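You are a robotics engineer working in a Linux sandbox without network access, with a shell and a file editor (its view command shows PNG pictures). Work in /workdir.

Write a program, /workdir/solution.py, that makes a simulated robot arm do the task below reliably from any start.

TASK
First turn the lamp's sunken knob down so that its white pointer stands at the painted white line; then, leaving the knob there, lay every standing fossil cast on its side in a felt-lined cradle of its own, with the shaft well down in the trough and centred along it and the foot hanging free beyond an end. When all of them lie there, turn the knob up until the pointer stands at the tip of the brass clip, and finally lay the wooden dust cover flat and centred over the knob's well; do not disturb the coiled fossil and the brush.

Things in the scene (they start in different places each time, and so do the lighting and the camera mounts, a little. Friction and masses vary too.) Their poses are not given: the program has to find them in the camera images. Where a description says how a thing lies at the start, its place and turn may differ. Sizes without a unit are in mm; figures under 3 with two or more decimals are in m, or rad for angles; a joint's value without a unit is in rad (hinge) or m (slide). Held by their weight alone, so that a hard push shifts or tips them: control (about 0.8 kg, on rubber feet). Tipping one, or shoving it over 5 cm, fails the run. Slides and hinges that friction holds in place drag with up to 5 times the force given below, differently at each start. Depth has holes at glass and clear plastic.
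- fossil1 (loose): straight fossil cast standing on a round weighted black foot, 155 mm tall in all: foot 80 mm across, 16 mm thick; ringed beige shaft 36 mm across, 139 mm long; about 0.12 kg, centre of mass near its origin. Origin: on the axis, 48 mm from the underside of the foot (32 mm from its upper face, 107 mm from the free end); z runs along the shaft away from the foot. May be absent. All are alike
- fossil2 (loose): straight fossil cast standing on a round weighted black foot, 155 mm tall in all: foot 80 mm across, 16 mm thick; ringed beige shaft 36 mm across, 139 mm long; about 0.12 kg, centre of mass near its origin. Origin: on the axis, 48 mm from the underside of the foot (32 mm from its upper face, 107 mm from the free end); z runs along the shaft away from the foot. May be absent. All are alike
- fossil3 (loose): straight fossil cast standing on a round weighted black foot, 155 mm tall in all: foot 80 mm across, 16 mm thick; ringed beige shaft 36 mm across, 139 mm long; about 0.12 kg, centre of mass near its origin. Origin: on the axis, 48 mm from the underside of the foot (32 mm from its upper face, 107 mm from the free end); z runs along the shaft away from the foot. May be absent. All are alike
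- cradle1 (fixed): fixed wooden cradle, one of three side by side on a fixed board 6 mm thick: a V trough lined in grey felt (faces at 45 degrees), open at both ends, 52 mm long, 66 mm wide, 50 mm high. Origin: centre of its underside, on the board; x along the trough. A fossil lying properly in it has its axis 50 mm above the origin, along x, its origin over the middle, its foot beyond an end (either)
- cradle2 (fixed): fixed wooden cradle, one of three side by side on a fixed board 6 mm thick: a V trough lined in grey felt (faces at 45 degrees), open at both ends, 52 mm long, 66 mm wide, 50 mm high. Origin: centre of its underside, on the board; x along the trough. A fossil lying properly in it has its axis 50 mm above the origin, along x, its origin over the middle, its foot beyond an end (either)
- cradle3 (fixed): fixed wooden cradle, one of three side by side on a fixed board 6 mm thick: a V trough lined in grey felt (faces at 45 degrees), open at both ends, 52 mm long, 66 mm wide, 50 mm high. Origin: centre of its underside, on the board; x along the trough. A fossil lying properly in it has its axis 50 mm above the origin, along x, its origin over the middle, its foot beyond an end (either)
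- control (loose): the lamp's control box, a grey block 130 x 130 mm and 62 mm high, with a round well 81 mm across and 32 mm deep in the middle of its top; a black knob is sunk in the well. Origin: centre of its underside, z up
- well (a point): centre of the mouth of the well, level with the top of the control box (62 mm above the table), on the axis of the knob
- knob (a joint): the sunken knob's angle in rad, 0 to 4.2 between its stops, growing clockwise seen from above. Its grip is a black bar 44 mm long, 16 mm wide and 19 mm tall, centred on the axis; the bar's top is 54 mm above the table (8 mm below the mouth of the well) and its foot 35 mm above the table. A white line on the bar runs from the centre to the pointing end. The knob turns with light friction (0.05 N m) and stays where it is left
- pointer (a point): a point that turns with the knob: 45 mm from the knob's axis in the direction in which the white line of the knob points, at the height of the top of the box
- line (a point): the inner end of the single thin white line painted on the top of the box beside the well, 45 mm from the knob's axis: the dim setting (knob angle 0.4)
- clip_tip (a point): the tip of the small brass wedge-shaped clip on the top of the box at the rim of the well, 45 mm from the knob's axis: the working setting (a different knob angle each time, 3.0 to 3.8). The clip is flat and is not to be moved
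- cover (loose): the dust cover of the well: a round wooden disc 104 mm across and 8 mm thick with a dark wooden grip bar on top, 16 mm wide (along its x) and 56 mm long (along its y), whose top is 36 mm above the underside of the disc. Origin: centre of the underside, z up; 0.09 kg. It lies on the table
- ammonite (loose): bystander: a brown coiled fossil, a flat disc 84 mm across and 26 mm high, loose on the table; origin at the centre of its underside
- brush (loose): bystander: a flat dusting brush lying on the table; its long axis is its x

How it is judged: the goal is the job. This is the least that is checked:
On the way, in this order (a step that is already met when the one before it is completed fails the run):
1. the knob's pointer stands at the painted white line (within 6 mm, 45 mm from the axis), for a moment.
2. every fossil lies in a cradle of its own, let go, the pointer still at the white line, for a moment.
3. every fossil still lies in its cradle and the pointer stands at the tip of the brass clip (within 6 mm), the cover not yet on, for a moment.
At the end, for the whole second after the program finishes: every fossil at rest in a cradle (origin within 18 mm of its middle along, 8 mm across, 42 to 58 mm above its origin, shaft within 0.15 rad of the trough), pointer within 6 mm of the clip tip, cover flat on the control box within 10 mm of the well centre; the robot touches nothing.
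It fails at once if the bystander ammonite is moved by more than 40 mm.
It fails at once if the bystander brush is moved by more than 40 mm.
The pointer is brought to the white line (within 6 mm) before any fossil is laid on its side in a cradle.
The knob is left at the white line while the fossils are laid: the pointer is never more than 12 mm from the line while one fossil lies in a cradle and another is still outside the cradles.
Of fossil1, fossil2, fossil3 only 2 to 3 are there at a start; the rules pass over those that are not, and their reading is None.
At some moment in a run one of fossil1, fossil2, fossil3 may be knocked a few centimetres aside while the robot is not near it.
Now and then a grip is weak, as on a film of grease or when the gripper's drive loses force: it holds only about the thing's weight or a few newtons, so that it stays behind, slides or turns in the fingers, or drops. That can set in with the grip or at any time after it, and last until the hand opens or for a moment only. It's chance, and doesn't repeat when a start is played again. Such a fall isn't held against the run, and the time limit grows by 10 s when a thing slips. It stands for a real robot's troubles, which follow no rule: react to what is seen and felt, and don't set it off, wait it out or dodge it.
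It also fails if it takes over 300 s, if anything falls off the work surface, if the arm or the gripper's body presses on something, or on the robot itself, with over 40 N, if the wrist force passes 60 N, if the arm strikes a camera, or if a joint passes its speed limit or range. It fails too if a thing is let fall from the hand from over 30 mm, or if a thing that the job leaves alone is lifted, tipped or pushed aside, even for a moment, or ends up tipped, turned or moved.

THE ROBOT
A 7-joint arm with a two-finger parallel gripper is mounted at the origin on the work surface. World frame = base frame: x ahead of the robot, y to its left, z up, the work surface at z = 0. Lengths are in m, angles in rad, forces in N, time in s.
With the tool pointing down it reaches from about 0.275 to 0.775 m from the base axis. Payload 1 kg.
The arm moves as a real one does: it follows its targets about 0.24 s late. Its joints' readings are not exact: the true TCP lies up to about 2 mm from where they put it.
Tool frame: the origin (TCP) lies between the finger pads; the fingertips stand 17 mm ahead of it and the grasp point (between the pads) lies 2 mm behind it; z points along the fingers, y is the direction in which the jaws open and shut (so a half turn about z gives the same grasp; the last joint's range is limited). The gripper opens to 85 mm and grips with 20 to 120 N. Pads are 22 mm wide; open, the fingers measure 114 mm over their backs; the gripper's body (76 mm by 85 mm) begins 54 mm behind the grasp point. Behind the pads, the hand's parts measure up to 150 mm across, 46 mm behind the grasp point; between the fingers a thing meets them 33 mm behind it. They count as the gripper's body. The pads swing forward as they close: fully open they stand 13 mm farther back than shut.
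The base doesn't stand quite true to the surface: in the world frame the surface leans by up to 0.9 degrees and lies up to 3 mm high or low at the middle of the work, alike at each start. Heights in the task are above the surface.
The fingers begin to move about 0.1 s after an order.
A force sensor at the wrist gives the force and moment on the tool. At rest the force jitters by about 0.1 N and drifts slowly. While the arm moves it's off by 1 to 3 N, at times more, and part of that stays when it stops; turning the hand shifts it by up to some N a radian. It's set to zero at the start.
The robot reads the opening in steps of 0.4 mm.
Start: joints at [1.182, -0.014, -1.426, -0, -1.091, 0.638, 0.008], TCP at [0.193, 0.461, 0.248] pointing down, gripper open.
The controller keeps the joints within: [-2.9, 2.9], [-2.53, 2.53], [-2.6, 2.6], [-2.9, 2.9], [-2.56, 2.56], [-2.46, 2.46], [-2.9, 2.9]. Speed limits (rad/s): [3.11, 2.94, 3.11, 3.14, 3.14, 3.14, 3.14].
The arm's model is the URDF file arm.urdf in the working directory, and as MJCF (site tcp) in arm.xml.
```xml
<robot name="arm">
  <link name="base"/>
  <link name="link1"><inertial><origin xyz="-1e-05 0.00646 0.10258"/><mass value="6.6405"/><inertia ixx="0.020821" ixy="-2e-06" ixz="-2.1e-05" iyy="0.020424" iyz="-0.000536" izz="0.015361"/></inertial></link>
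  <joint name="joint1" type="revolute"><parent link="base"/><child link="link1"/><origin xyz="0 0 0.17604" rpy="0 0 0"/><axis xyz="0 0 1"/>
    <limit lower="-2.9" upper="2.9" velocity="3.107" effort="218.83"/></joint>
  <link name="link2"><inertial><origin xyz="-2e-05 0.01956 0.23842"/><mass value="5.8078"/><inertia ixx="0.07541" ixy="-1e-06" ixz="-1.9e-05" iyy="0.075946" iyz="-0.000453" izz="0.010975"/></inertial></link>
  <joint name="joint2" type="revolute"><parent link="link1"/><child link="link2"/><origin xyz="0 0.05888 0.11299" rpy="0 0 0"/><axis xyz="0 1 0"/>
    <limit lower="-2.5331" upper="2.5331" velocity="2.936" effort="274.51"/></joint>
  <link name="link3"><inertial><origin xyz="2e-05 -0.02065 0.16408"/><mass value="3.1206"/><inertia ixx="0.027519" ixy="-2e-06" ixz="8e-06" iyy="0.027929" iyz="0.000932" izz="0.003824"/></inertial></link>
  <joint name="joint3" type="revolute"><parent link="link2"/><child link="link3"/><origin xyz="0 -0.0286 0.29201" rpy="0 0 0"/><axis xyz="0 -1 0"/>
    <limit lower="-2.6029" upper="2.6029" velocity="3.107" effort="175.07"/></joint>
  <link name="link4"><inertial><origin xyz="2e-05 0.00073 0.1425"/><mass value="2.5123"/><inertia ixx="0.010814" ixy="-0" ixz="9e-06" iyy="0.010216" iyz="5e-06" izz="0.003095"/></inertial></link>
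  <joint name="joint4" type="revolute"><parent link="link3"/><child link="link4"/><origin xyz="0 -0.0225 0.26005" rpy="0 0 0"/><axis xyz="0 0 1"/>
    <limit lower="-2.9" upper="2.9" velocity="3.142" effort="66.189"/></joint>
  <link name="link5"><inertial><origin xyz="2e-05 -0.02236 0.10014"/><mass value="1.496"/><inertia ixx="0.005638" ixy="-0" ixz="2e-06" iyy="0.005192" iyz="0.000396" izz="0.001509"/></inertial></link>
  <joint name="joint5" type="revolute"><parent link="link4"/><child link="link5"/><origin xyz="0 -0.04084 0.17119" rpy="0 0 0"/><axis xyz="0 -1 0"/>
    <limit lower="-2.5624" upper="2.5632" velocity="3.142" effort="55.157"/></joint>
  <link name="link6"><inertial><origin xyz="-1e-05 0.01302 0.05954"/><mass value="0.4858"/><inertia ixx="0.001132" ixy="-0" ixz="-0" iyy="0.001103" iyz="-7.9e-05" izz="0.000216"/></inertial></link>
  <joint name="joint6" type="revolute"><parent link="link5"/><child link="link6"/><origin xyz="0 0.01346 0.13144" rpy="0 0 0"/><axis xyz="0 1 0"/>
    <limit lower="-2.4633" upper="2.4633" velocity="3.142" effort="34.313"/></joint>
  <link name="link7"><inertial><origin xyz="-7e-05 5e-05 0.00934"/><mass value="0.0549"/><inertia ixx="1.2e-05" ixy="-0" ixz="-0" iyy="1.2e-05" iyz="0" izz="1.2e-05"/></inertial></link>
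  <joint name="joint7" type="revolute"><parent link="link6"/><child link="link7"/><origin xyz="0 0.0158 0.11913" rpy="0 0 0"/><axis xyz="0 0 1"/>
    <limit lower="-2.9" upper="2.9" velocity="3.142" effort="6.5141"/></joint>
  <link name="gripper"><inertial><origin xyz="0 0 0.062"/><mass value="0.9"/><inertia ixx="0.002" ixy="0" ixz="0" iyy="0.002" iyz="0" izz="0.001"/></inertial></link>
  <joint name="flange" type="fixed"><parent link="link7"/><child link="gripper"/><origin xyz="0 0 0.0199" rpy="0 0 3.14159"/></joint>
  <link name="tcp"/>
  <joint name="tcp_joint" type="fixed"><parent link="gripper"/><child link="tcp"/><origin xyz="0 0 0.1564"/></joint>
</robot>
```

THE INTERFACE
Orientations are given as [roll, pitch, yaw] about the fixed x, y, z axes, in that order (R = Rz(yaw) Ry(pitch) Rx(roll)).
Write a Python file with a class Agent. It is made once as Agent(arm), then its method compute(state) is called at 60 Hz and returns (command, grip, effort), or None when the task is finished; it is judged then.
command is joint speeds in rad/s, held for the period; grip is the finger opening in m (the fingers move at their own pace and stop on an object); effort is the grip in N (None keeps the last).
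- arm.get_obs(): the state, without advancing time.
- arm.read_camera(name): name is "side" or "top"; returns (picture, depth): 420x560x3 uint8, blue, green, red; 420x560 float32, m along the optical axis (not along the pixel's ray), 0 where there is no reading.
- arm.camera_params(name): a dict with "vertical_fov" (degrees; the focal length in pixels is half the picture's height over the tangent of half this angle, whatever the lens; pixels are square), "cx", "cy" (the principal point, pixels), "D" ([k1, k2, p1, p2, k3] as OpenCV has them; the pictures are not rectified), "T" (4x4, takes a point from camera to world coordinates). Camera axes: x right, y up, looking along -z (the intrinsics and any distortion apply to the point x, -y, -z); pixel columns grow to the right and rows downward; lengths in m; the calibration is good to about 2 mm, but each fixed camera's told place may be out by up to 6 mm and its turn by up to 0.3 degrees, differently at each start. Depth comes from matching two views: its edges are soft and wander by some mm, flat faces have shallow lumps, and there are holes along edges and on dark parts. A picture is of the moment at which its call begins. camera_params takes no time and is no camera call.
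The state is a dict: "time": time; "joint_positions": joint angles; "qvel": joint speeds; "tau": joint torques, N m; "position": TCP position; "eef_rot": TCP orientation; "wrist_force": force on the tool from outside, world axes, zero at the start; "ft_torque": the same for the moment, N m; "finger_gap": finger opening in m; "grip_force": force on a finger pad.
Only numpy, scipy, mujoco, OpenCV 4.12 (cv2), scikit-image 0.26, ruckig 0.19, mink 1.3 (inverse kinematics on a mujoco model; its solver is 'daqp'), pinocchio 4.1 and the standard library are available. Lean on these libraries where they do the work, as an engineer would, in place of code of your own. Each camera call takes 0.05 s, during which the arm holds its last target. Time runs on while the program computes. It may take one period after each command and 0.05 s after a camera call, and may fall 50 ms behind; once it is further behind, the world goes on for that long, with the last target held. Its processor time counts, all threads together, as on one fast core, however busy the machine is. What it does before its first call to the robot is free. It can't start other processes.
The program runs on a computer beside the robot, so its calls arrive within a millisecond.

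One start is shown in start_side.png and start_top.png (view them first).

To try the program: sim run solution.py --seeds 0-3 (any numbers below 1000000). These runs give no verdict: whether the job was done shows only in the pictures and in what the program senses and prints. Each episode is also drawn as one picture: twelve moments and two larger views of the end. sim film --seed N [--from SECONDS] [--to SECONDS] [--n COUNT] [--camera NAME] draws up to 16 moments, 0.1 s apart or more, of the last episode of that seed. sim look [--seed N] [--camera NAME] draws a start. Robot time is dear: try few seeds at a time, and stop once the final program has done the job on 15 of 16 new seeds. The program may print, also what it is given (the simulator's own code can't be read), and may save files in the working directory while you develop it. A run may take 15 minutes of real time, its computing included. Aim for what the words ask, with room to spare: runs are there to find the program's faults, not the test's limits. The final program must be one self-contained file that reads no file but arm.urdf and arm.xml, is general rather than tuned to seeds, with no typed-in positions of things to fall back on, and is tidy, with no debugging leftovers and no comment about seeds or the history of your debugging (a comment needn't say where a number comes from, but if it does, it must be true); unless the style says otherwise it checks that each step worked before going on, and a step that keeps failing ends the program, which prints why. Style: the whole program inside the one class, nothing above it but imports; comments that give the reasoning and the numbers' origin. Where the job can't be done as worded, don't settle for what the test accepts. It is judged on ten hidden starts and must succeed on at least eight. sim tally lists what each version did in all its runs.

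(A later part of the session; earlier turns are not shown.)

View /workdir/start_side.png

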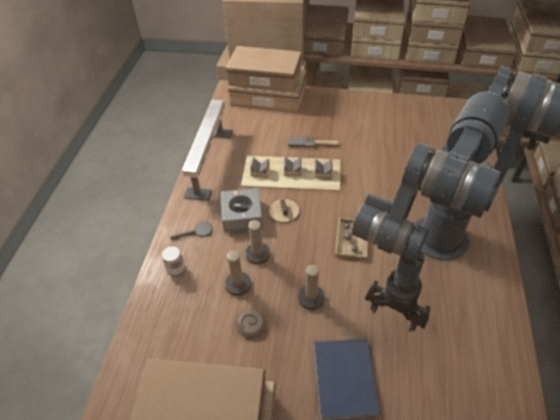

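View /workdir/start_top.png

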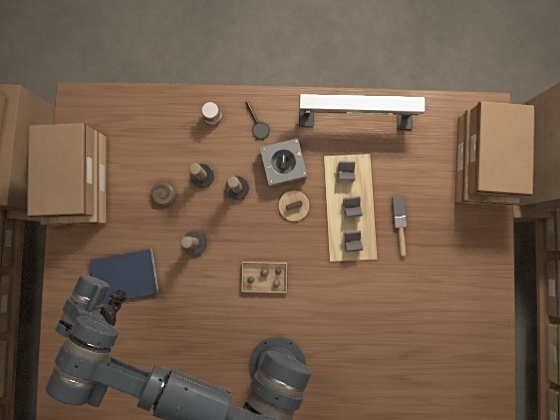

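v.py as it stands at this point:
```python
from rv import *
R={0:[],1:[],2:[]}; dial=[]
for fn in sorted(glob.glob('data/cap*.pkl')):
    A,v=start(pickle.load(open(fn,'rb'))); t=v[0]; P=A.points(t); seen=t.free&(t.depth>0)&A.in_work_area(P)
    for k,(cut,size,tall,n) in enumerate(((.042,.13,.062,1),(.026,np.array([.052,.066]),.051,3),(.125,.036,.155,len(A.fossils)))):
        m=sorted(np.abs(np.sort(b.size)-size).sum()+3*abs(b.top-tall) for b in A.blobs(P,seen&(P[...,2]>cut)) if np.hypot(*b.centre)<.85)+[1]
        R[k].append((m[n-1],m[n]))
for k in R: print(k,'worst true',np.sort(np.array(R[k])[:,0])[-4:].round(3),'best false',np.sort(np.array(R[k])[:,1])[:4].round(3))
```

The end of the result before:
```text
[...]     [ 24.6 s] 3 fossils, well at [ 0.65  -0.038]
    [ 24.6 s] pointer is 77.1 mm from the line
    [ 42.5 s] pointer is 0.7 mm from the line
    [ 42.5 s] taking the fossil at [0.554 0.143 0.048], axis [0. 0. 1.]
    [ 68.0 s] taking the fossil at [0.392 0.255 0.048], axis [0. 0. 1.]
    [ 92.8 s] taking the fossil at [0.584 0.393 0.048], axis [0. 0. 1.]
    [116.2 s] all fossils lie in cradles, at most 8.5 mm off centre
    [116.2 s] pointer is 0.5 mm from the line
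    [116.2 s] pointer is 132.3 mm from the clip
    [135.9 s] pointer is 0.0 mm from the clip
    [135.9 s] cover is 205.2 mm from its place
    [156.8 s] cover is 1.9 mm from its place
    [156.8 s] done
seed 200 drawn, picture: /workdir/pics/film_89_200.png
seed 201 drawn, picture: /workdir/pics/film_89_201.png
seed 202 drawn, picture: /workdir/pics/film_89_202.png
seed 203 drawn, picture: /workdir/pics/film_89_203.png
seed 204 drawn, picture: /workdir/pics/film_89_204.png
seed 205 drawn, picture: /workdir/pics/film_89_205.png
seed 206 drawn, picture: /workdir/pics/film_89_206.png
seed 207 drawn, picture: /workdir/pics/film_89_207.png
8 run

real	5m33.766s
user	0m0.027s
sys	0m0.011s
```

```bash
cd /workdir; sim run solution.py --seeds 208-215 | grep -v "drawn\|table felt\|top camera\|printed"; cat > ends.py <<'E'
import cv2,glob,sys,numpy as np
T=[]
for s in range(int(sys.argv[1]),int(sys.argv[2])+1):
    im=cv2.imread(sorted(glob.glob(f'pics/film_*_{s}.png'))[-1]); a=im[675:,:600][130:310,140:480]; b=im[675:,600:][130:310,190:390]
    t=cv2.resize(np.hstack([a,b]),None,fx=1.75,fy=1.75,interpolation=cv2.INTER_CUBIC); cv2.putText(t,str(s),(5,25),0,.8,(0,255,255),2); T.append(t)
cv2.imwrite(sys.argv[3],np.vstack([np.hstack(T[i:i+2]) for i in range(0,len(T),2)]))
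E
python3 ends.py 200 207 a.png; python3 ends.py 208 215 b.png
```

View /workdir/a.png

View /workdir/b.png

```text
seed 208: ran (174.73 s, 6.12 s of it while the program computed)
  peaks (forces smoothed over 0.04 s; joint_speed as a share of its limit): {'wrist_N': 23.51, 'joint_speed': 0.46}
    [ 24.2 s] 3 fossils, well at [0.671 0.009]
    [ 24.2 s] pointer is 86.5 mm from the line
    [ 42.1 s] pointer is 0.8 mm from the line
    [ 42.1 s] taking the fossil at [0.603 0.173 0.048], axis [0. 0. 1.]
    [ 52.7 s] the fossil has slipped out of the hand
    [ 56.9 s] taking the fossil at [0.607 0.174 0.048], axis [0. 0. 1.]
    [ 82.2 s] taking the fossil at [0.294 0.239 0.048], axis [0. 0. 1.]
    [106.7 s] taking the fossil at [0.526 0.379 0.048], axis [0. 0. 1.]
    [132.9 s] all fossils lie in cradles, at most 6.4 mm off centre
    [132.9 s] pointer is 0.8 mm from the line
    [132.9 s] pointer is 122.9 mm from the clip
    [152.3 s] pointer is 0.7 mm from the clip
    [152.3 s] cover is 237.5 mm from its place
    [172.7 s] cover is 1.7 mm from its place
    [172.7 s] done
seed 209: ran (162.07 s, 5.31 s of it while the program computed)
  peaks (forces smoothed over 0.04 s; joint_speed as a share of its limit): {'wrist_N': 29.68, 'joint_speed': 0.47}
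    [ 24.5 s] 3 fossils, well at [ 0.673 -0.059]
    [ 24.5 s] pointer is 81.4 mm from the line
    [ 42.4 s] pointer is 2.3 mm from the line
    [ 42.4 s] taking the fossil at [0.445 0.187 0.048], axis [0. 0. 1.]
    [ 67.3 s] taking the fossil at [0.332 0.323 0.048], axis [0. 0. 1.]
    [ 92.3 s] taking the fossil at [0.615 0.365 0.048], axis [0. 0. 1.]
    [119.0 s] all fossils lie in cradles, at most 9.7 mm off centre
    [119.0 s] pointer is 2.3 mm from the line
    [119.0 s] pointer is 144.9 mm from the clip
    [139.4 s] pointer is 2.5 mm from the clip
    [139.4 s] cover is 254.5 mm from its place
    [160.0 s] cover is 3.6 mm from its place
    [160.0 s] done
seed 210: ran (151.19 s, 5.03 s of it while the program computed)
  peaks (forces smoothed over 0.04 s; joint_speed as a share of its limit): {'wrist_N': 18.5, 'joint_speed': 0.46}
    [ 23.9 s] 2 fossils, well at [ 0.564 -0.037]
    [ 23.9 s] pointer is 89.2 mm from the line
    [ 41.4 s] pointer is 4.3 mm from the line
    [ 57.6 s] pointer is 1.2 mm from the line
    [ 57.6 s] taking the fossil at [0.645 0.269 0.048], axis [0. 0. 1.]
    [ 84.0 s] taking the fossil at [0.542 0.498 0.048], axis [0. 0. 1.]
    [110.1 s] all fossils lie in cradles, at most 7.0 mm off centre
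    [110.1 s] pointer is 1.2 mm from the line
    [110.1 s] pointer is 123.6 mm from the clip
    [129.5 s] pointer is 0.5 mm from the clip
    [129.5 s] cover is 183.9 mm from its place
    [149.1 s] cover is 2.1 mm from its place
    [149.1 s] done
seed 211: ran (133.69 s, 4.19 s of it while the program computed)
  peaks (forces smoothed over 0.04 s; joint_speed as a share of its limit): {'wrist_N': 16.58, 'joint_speed': 0.46}
    [ 24.5 s] 2 fossils, well at [0.605 0.146]
    [ 24.5 s] pointer is 96.1 mm from the line
    [ 42.0 s] pointer is 1.2 mm from the line
    [ 42.0 s] taking the fossil at [0.462 0.254 0.048], axis [0. 0. 1.]
    [ 66.9 s] taking the fossil at [0.581 0.325 0.048], axis [0. 0. 1.]
    [ 92.3 s] all fossils lie in cradles, at most 0.9 mm off centre
    [ 92.3 s] pointer is 1.2 mm from the line
    [ 92.3 s] pointer is 122.9 mm from the clip
    [110.9 s] pointer is 0.4 mm from the clip
    [110.9 s] cover is 182.7 mm from its place
    [131.7 s] cover is 0.6 mm from its place
    [131.7 s] done
seed 212: ran (157.97 s, 5.35 s of it while the program computed)
  peaks (forces smoothed over 0.04 s; joint_speed as a share of its limit): {'wrist_N': 24.0, 'joint_speed': 0.46}
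    [ 23.6 s] 2 fossils, well at [0.589 0.082]
    [ 23.6 s] pointer is 65.9 mm from the line
    [ 40.6 s] pointer is 1.1 mm from the line
    [ 40.6 s] taking the fossil at [0.353 0.288 0.048], axis [0. 0. 1.]
    [ 53.3 s] the fossil has slipped in the fingers
    [ 67.2 s] taking the fossil at [ 0.54  -0.158  0.056], axis [0.04 1.   0.  ]
    [ 91.4 s] taking the fossil at [0.476 0.456 0.048], axis [0. 0. 1.]
    [117.4 s] all fossils lie in cradles, at most 3.6 mm off centre
    [117.4 s] pointer is 1.1 mm from the line
    [117.4 s] pointer is 118.5 mm from the clip
    [136.3 s] pointer is 0.0 mm from the clip
    [136.3 s] cover is 177.4 mm from its place
    [156.0 s] cover is 1.8 mm from its place
    [156.0 s] done
seed 213: ran (161.72 s, 5.45 s of it while the program computed)
  peaks (forces smoothed over 0.04 s; joint_speed as a share of its limit): {'wrist_N': 19.05, 'joint_speed': 0.46}
    [ 24.2 s] 3 fossils, well at [ 0.577 -0.062]
    [ 24.2 s] pointer is 89.9 mm from the line
    [ 42.0 s] pointer is 1.2 mm from the line
    [ 42.0 s] taking the fossil at [0.429 0.124 0.048], axis [0. 0. 1.]
    [ 67.2 s] taking the fossil at [0.634 0.25  0.048], axis [0. 0. 1.]
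    [ 93.3 s] taking the fossil at [0.417 0.276 0.048], axis [0. 0. 1.]
    [119.4 s] all fossils lie in cradles, at most 5.3 mm off centre
    [119.4 s] pointer is 1.4 mm from the line
    [119.4 s] pointer is 148.4 mm from the clip
    [139.6 s] pointer is 0.1 mm from the clip
    [139.6 s] cover is 222.1 mm from its place
    [159.5 s] cover is 1.0 mm from its place
    [159.5 s] done
seed 214: ran (134.18 s, 3.92 s of it while the program computed)
  peaks (forces smoothed over 0.04 s; joint_speed as a share of its limit): {'wrist_N': 20.35, 'joint_speed': 0.46}
    [ 24.3 s] 2 fossils, well at [0.664 0.059]
    [ 24.3 s] pointer is 70.5 mm from the line
    [ 41.8 s] pointer is 0.9 mm from the line
    [ 41.8 s] taking the fossil at [0.404 0.226 0.048], axis [0. 0. 1.]
    [ 66.7 s] taking the fossil at [0.557 0.371 0.048], axis [0. 0. 1.]
    [ 92.7 s] all fossils lie in cradles, at most 2.2 mm off centre
    [ 92.7 s] pointer is 0.7 mm from the line
    [ 92.7 s] pointer is 140.4 mm from the clip
    [112.5 s] pointer is 0.2 mm from the clip
    [112.5 s] cover is 160.0 mm from its place
    [132.3 s] cover is 0.9 mm from its place
    [132.3 s] done
seed 215: ran (147.92 s, 4.83 s of it while the program computed)
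  peaks (forces smoothed over 0.04 s; joint_speed as a share of its limit): {'wrist_N': 24.36, 'joint_speed': 0.46}
    [ 24.3 s] 2 fossils, well at [0.565 0.004]
    [ 24.3 s] pointer is 73.5 mm from the line
    [ 41.6 s] pointer is 1.5 mm from the line
    [ 41.6 s] taking the fossil at [0.53  0.293 0.048], axis [0. 0. 1.]
    [ 67.2 s] taking the fossil at [0.637 0.301 0.048], axis [0. 0. 1.]
    [ 77.2 s] the fossil has slipped out of the hand
    [ 80.8 s] taking the fossil at [0.636 0.298 0.048], axis [0. 0. 1.]
    [106.8 s] all fossils lie in cradles, at most 8.0 mm off centre
    [106.8 s] pointer is 1.6 mm from the line
    [106.8 s] pointer is 141.0 mm from the clip
    [126.5 s] pointer is 1.4 mm from the clip
    [126.5 s] cover is 188.9 mm from its place
    [145.9 s] cover is 2.5 mm from its place
    [145.9 s] done
8 run
```

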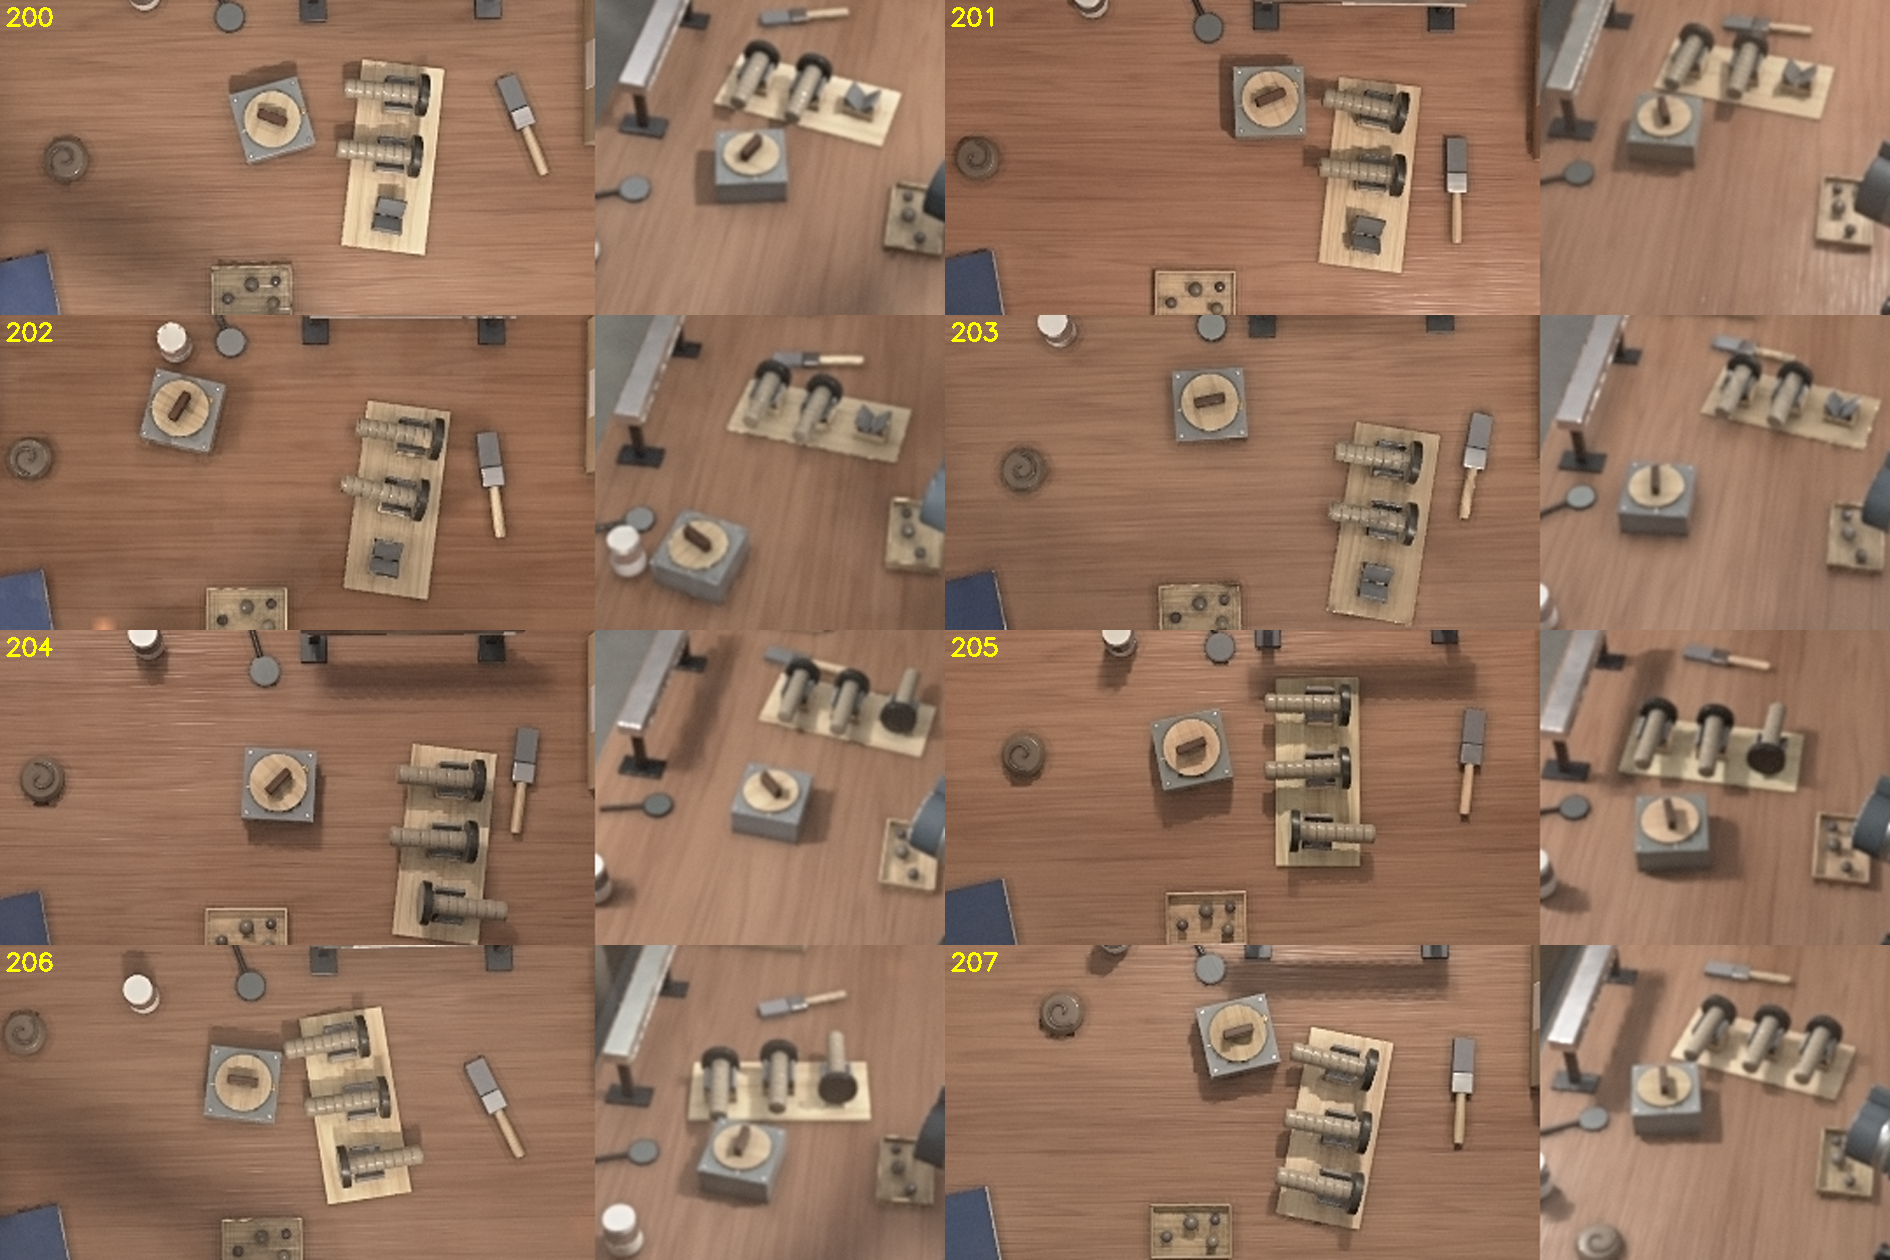

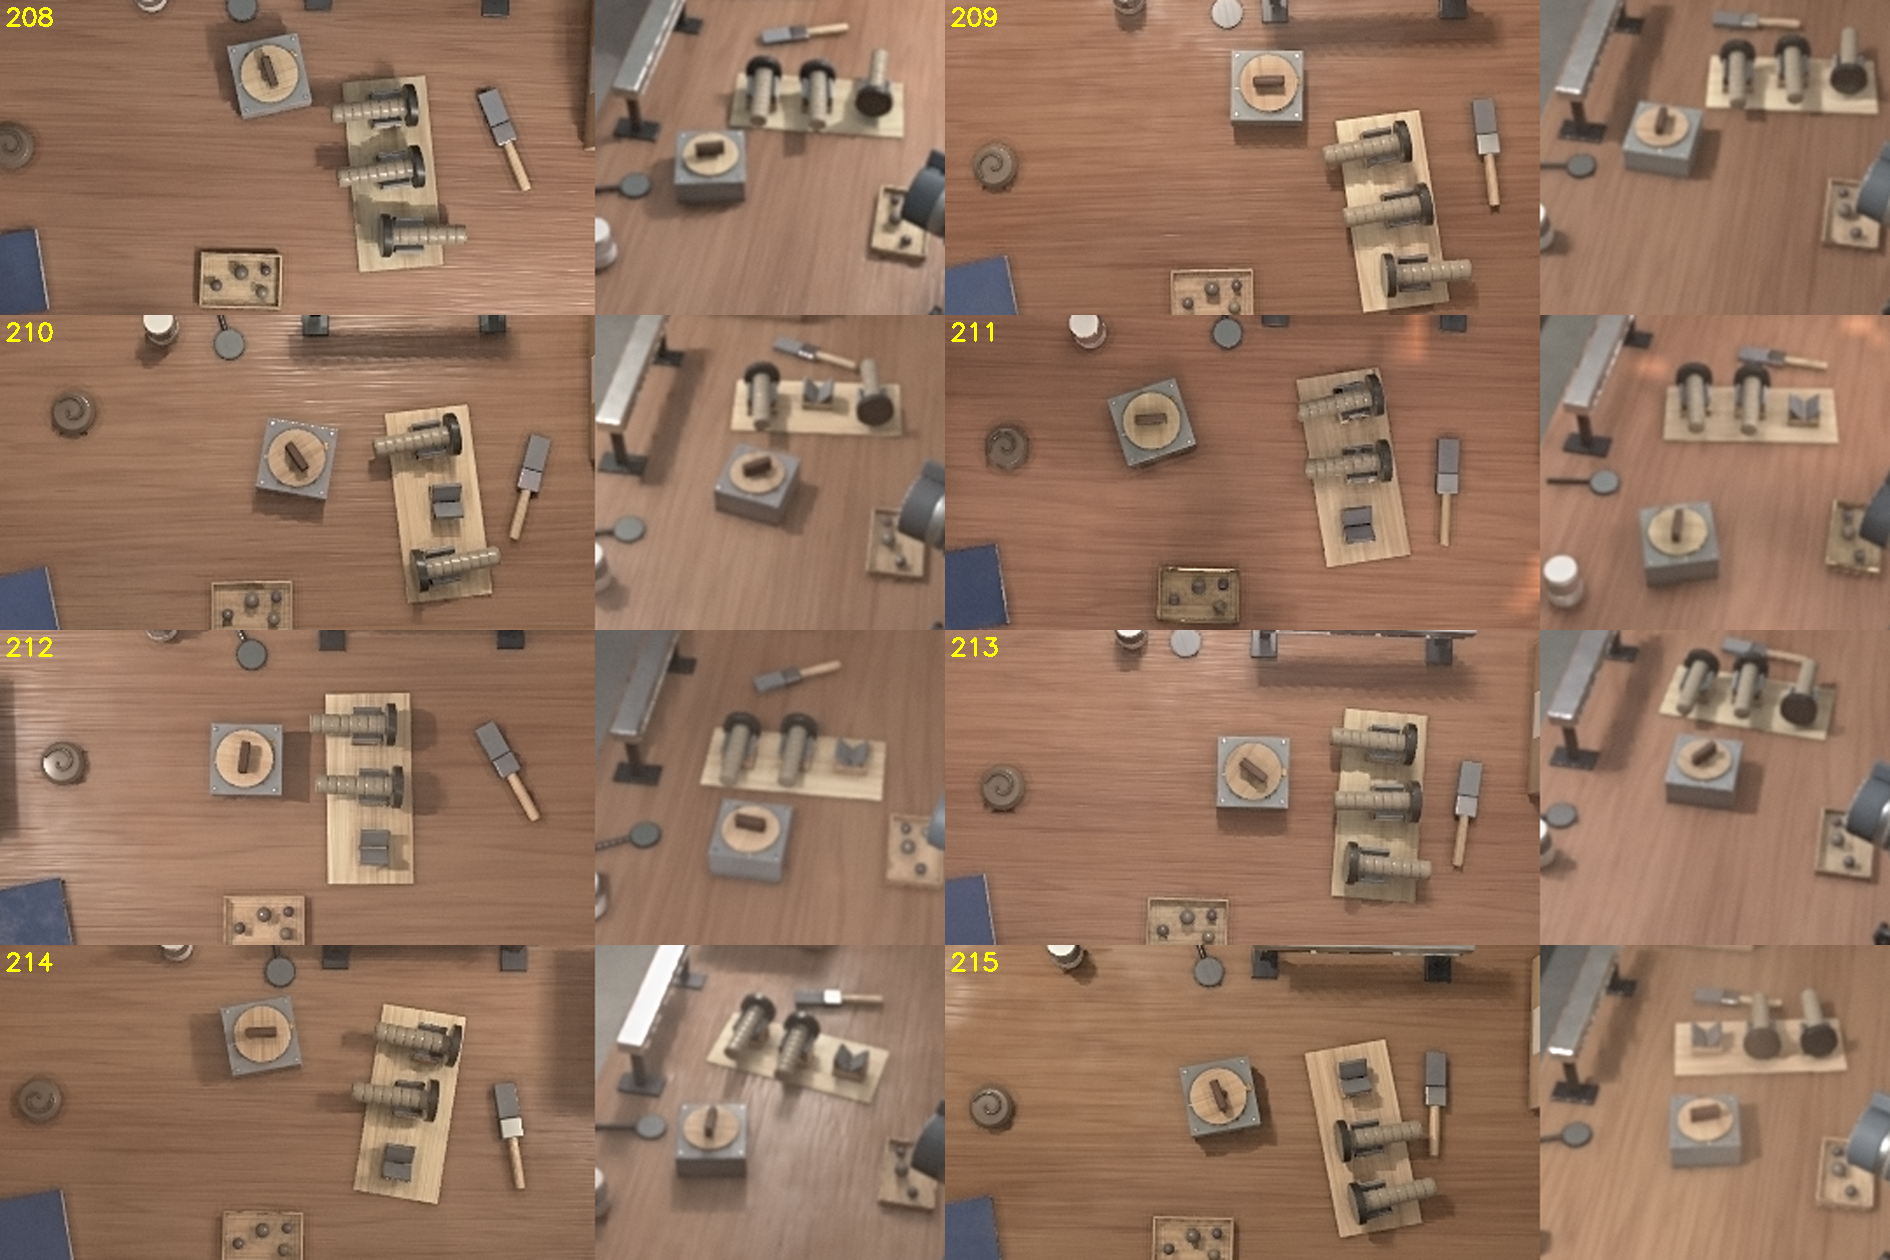

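```bash
cd /workdir; cat > v.py <<'E'
import cv2,glob,numpy as np
T=[]
for s in range(200,216):
    im=cv2.imread(sorted(glob.glob(f'pics/film_*_{s}.png'))[-1]); a=im[:225,:300].astype(float); b=im[450:675,900:1200].astype(float)
    d=np.clip(abs(a-b).max(2,keepdims=True)*4,0,255); t=(a*.5+d*[0,0,1]).clip(0,255).astype(np.uint8)[50:210,60:220]
    t=cv2.resize(t,None,fx=2.7,fy=2.7,interpolation=cv2.INTER_CUBIC); cv2.putText(t,str(s),(5,25),0,.8,(0,255,255),2); T.append(t)
cv2.imwrite('a.png',np.vstack([np.hstack(T[i:i+4]) for i in range(0,16,4)]))
E
python3 v.py; sim tally | tail -15; grep -n -i "seed\|pickle\|debug\|open(" solution.py; rm -rf runs data __pycache__ dev.py hook.py e1.py t1.py off2.py off3.py drop.out o?.png m_*.png
```

View /workdir/a.png

```text
version 1, cap.py: 16 runs, on seeds 0-15; peak wrist force 0 N, highest fall 0 mm, largest shift of a thing to be left alone 0 mm
version 2, t1.py: 1 runs, on seeds 0; peak wrist force 67 N, highest fall 0 mm, largest shift of a thing to be left alone 0 mm
version 3, t1.py: 1 runs, on seeds 0; peak wrist force 0 N, highest fall 0 mm, largest shift of a thing to be left alone 0 mm
version 4, t1.py: 1 runs, on seeds 0; peak wrist force 0 N, highest fall 0 mm, largest shift of a thing to be left alone 0 mm
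version 5, dev.py: 1 runs, on seeds 0; peak wrist force 12 N, highest fall 0 mm, largest shift of a thing to be left alone 0 mm
version 6, dev.py: 4 runs, on seeds 1-4; peak wrist force 13 N, highest fall 0 mm, largest shift of a thing to be left alone 0 mm
version 7, dev.py: 4 runs, on seeds 1-4; peak wrist force 32 N, highest fall 0 mm, largest shift of a thing to be left alone 0 mm
version 8, dev.py: 3 runs, on seeds 5-7; peak wrist force 23 N, highest fall 16 mm, largest shift of a thing to be left alone 0 mm
version 9, cap.py: 48 runs, on seeds 100-147; peak wrist force 0 N, highest fall 0 mm, largest shift of a thing to be left alone 0 mm
version 10, dev.py: 2 runs, on seeds 8-9; peak wrist force 27 N, highest fall 0 mm, largest shift of a thing to be left alone 0 mm
version 11, solution.py as it stands: 16 runs, on seeds 200-215; peak wrist force 30 N, highest fall 1 mm, largest shift of a thing to be left alone 1 mm
219:                yield from self.open(0.022)
223:        yield from self.open(max(0.030, min(prised, 0.048)))
890:            yield from self.open(opening)
893:    def open(self, gap):
908:        yield from self.open(gap)
```

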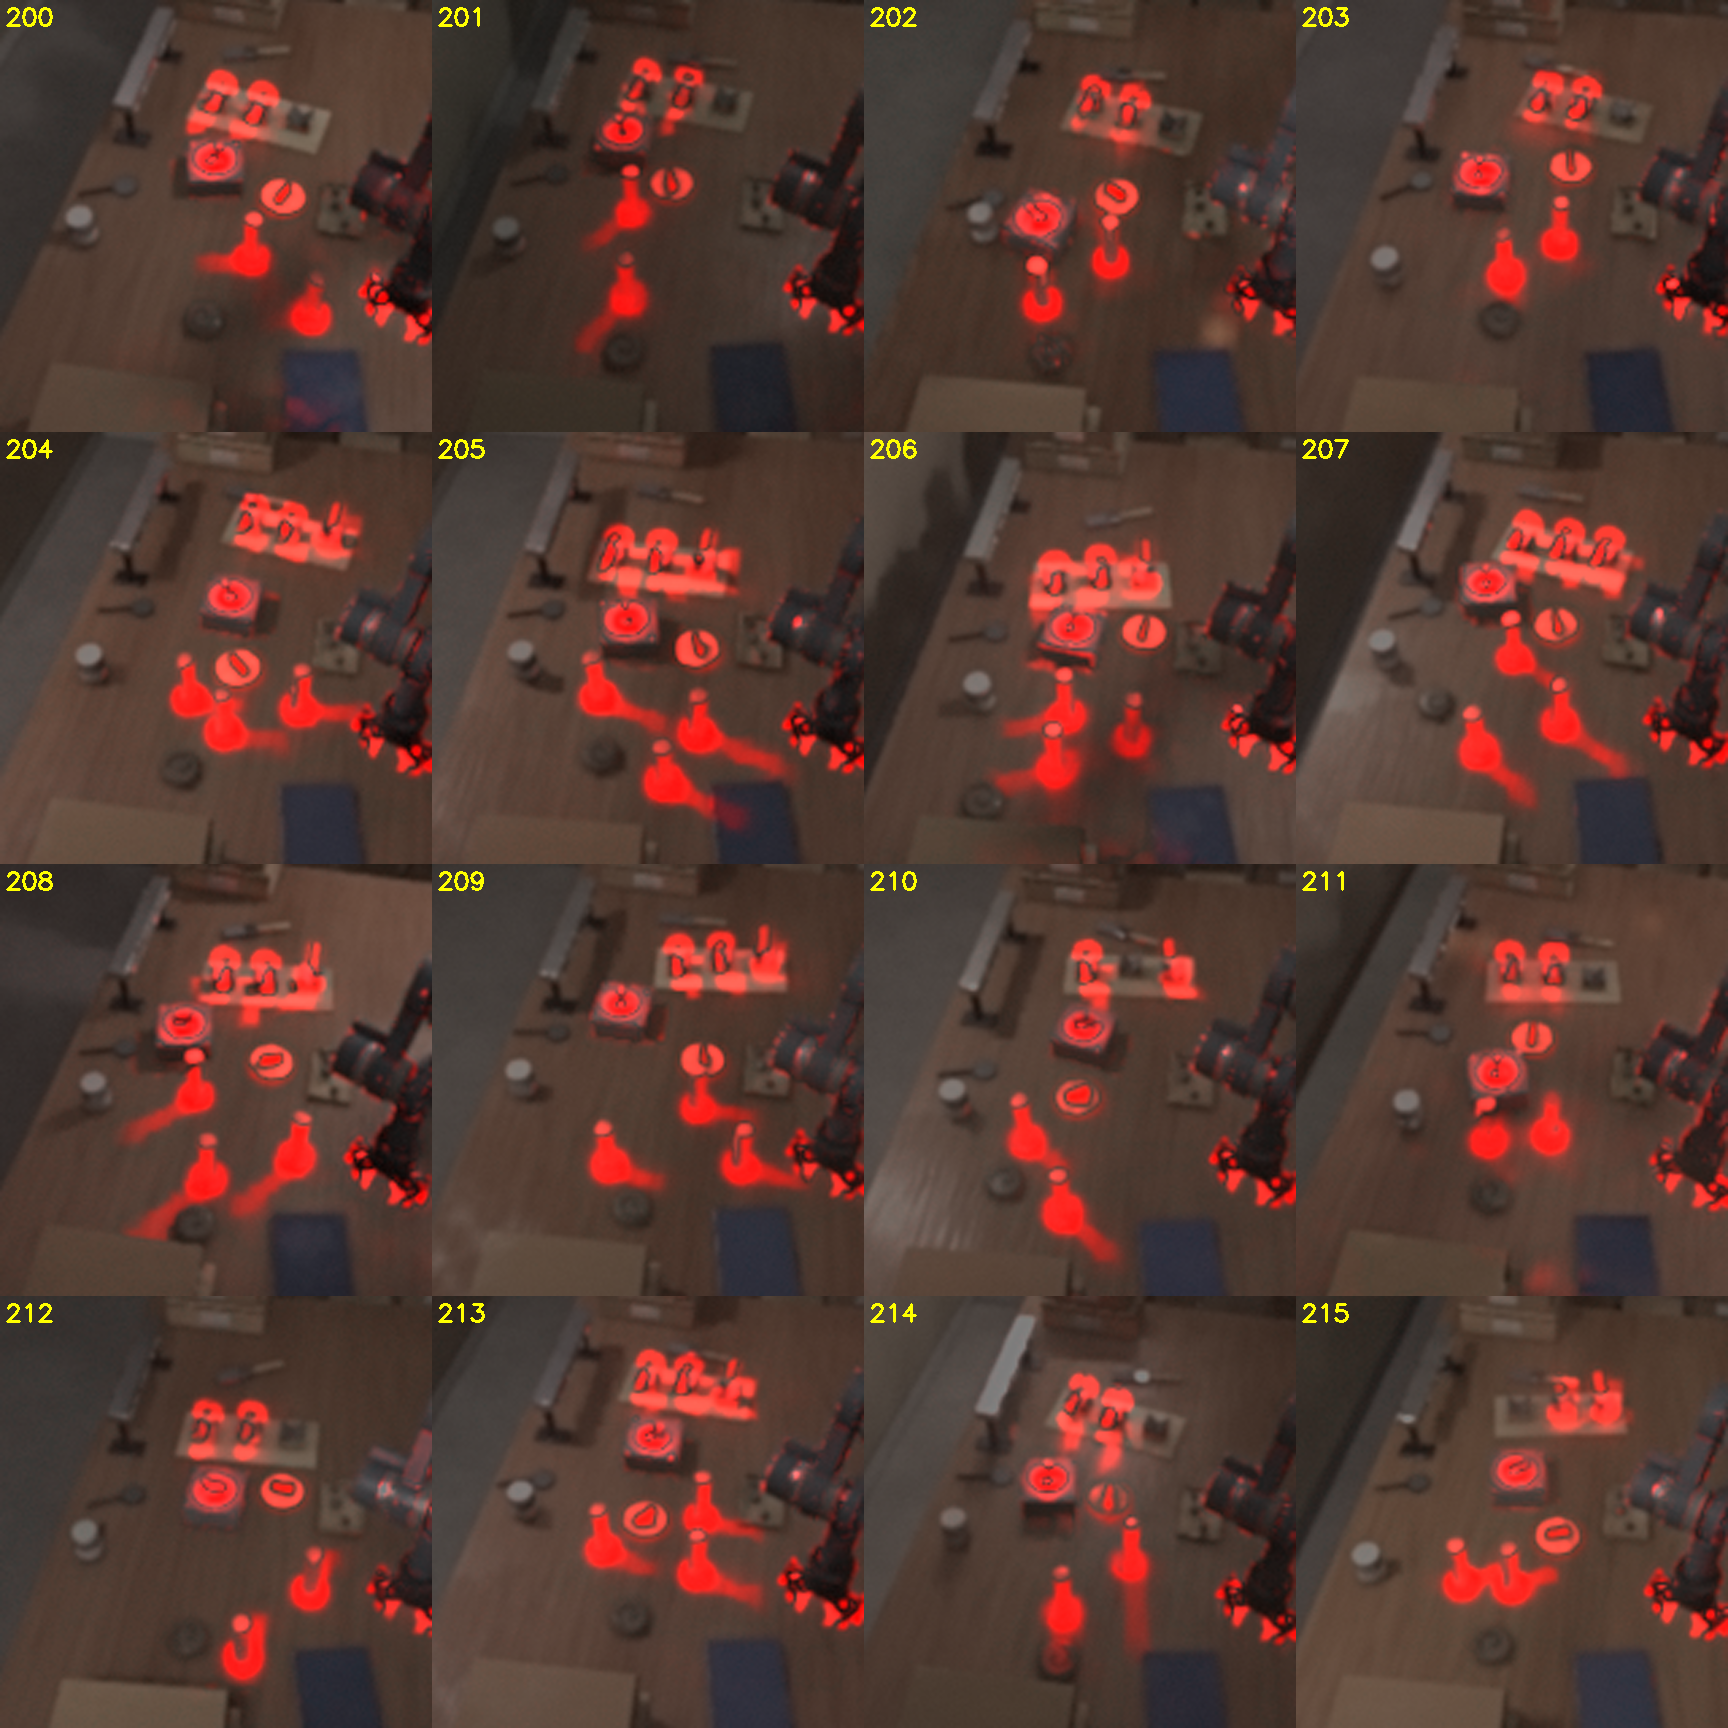

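```bash
cd /workdir && sim tally | tail -15; sim film --seed 202 --n 16 --camera top; ls -t | head
```

```text
version 1, cap.py: 16 runs, on seeds 0-15; peak wrist force 0 N, highest fall 0 mm, largest shift of a thing to be left alone 0 mm
version 2, t1.py: 1 runs, on seeds 0; peak wrist force 67 N, highest fall 0 mm, largest shift of a thing to be left alone 0 mm
version 3, t1.py: 1 runs, on seeds 0; peak wrist force 0 N, highest fall 0 mm, largest shift of a thing to be left alone 0 mm
version 4, t1.py: 1 runs, on seeds 0; peak wrist force 0 N, highest fall 0 mm, largest shift of a thing to be left alone 0 mm
version 5, dev.py: 1 runs, on seeds 0; peak wrist force 12 N, highest fall 0 mm, largest shift of a thing to be left alone 0 mm
version 6, dev.py: 4 runs, on seeds 1-4; peak wrist force 13 N, highest fall 0 mm, largest shift of a thing to be left alone 0 mm
version 7, dev.py: 4 runs, on seeds 1-4; peak wrist force 32 N, highest fall 0 mm, largest shift of a thing to be left alone 0 mm
version 8, dev.py: 3 runs, on seeds 5-7; peak wrist force 23 N, highest fall 16 mm, largest shift of a thing to be left alone 0 mm
version 9, cap.py: 48 runs, on seeds 100-147; peak wrist force 0 N, highest fall 0 mm, largest shift of a thing to be left alone 0 mm
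version 10, dev.py: 2 runs, on seeds 8-9; peak wrist force 27 N, highest fall 0 mm, largest shift of a thing to be left alone 0 mm
version 11, solution.py as it stands: 16 runs, on seeds 200-215; peak wrist force 30 N, highest fall 1 mm, largest shift of a thing to be left alone 1 mm
picture: /workdir/pics/part_1_202.png
pics
a.png
v.py
b.png
ends.py
solution.py
drop.py
cap.py
mkdev.py
rv.py
```

View /workdir/pics/part_1_202.png

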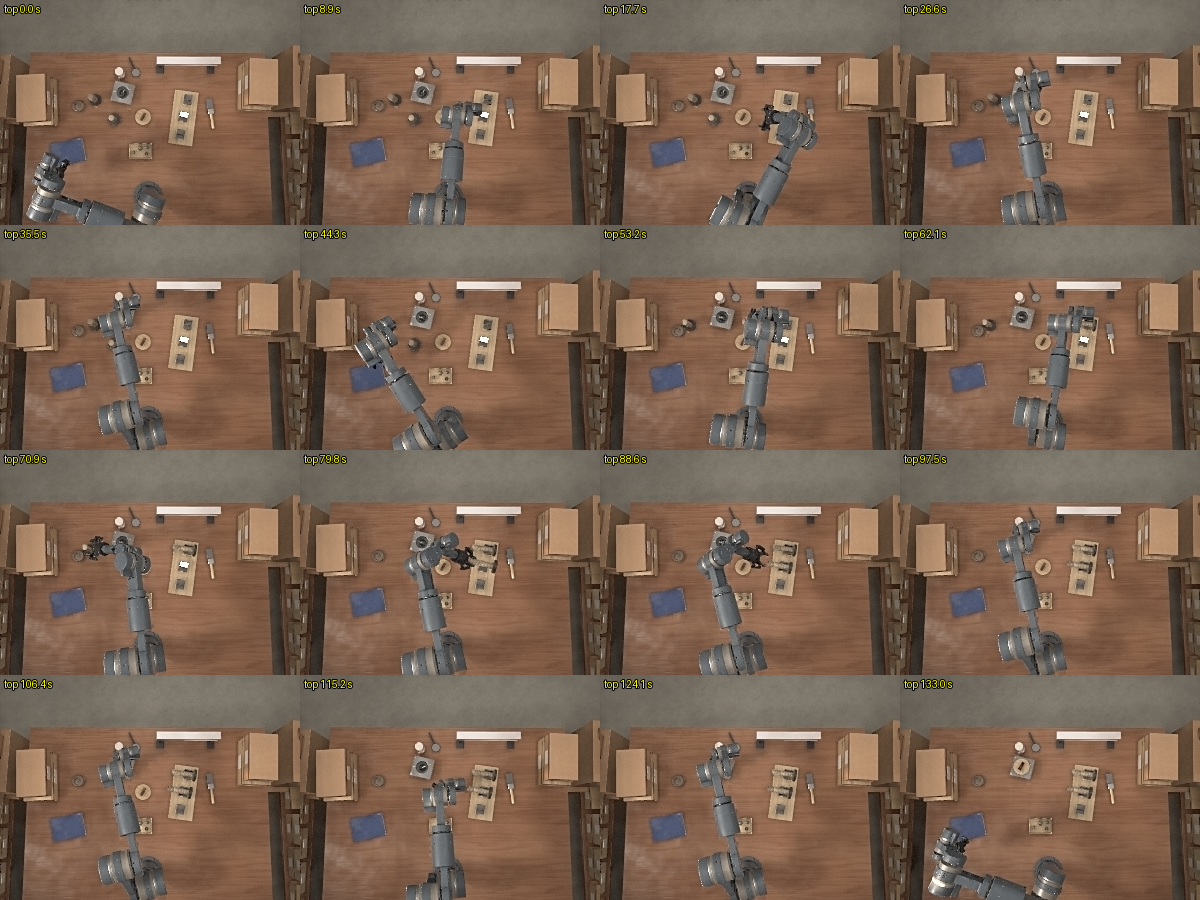

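```bash
cd /workdir && sim film --seed 202 --from 36 --to 53 --n 16 --camera side
```

```text
picture: /workdir/pics/part_2_202.png
```

View /workdir/pics/part_2_202.png

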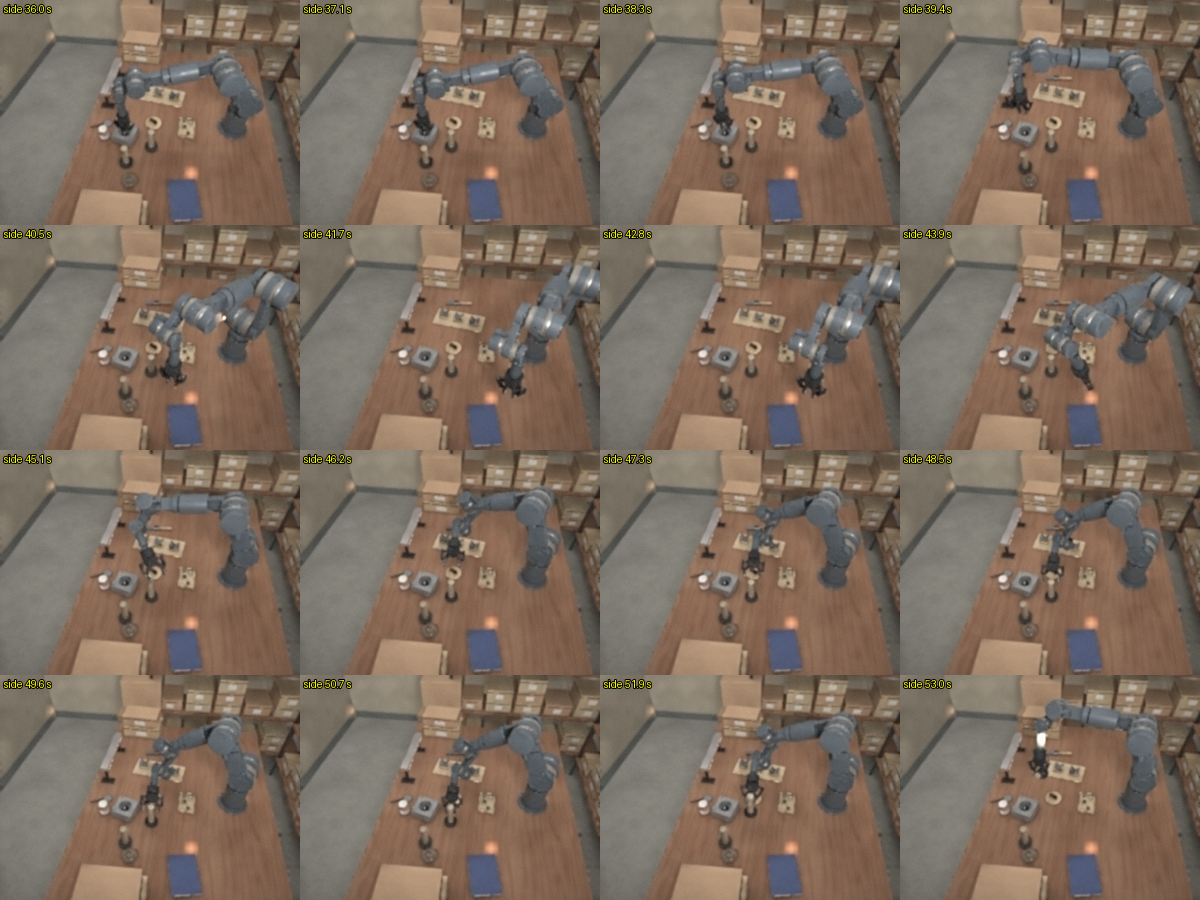

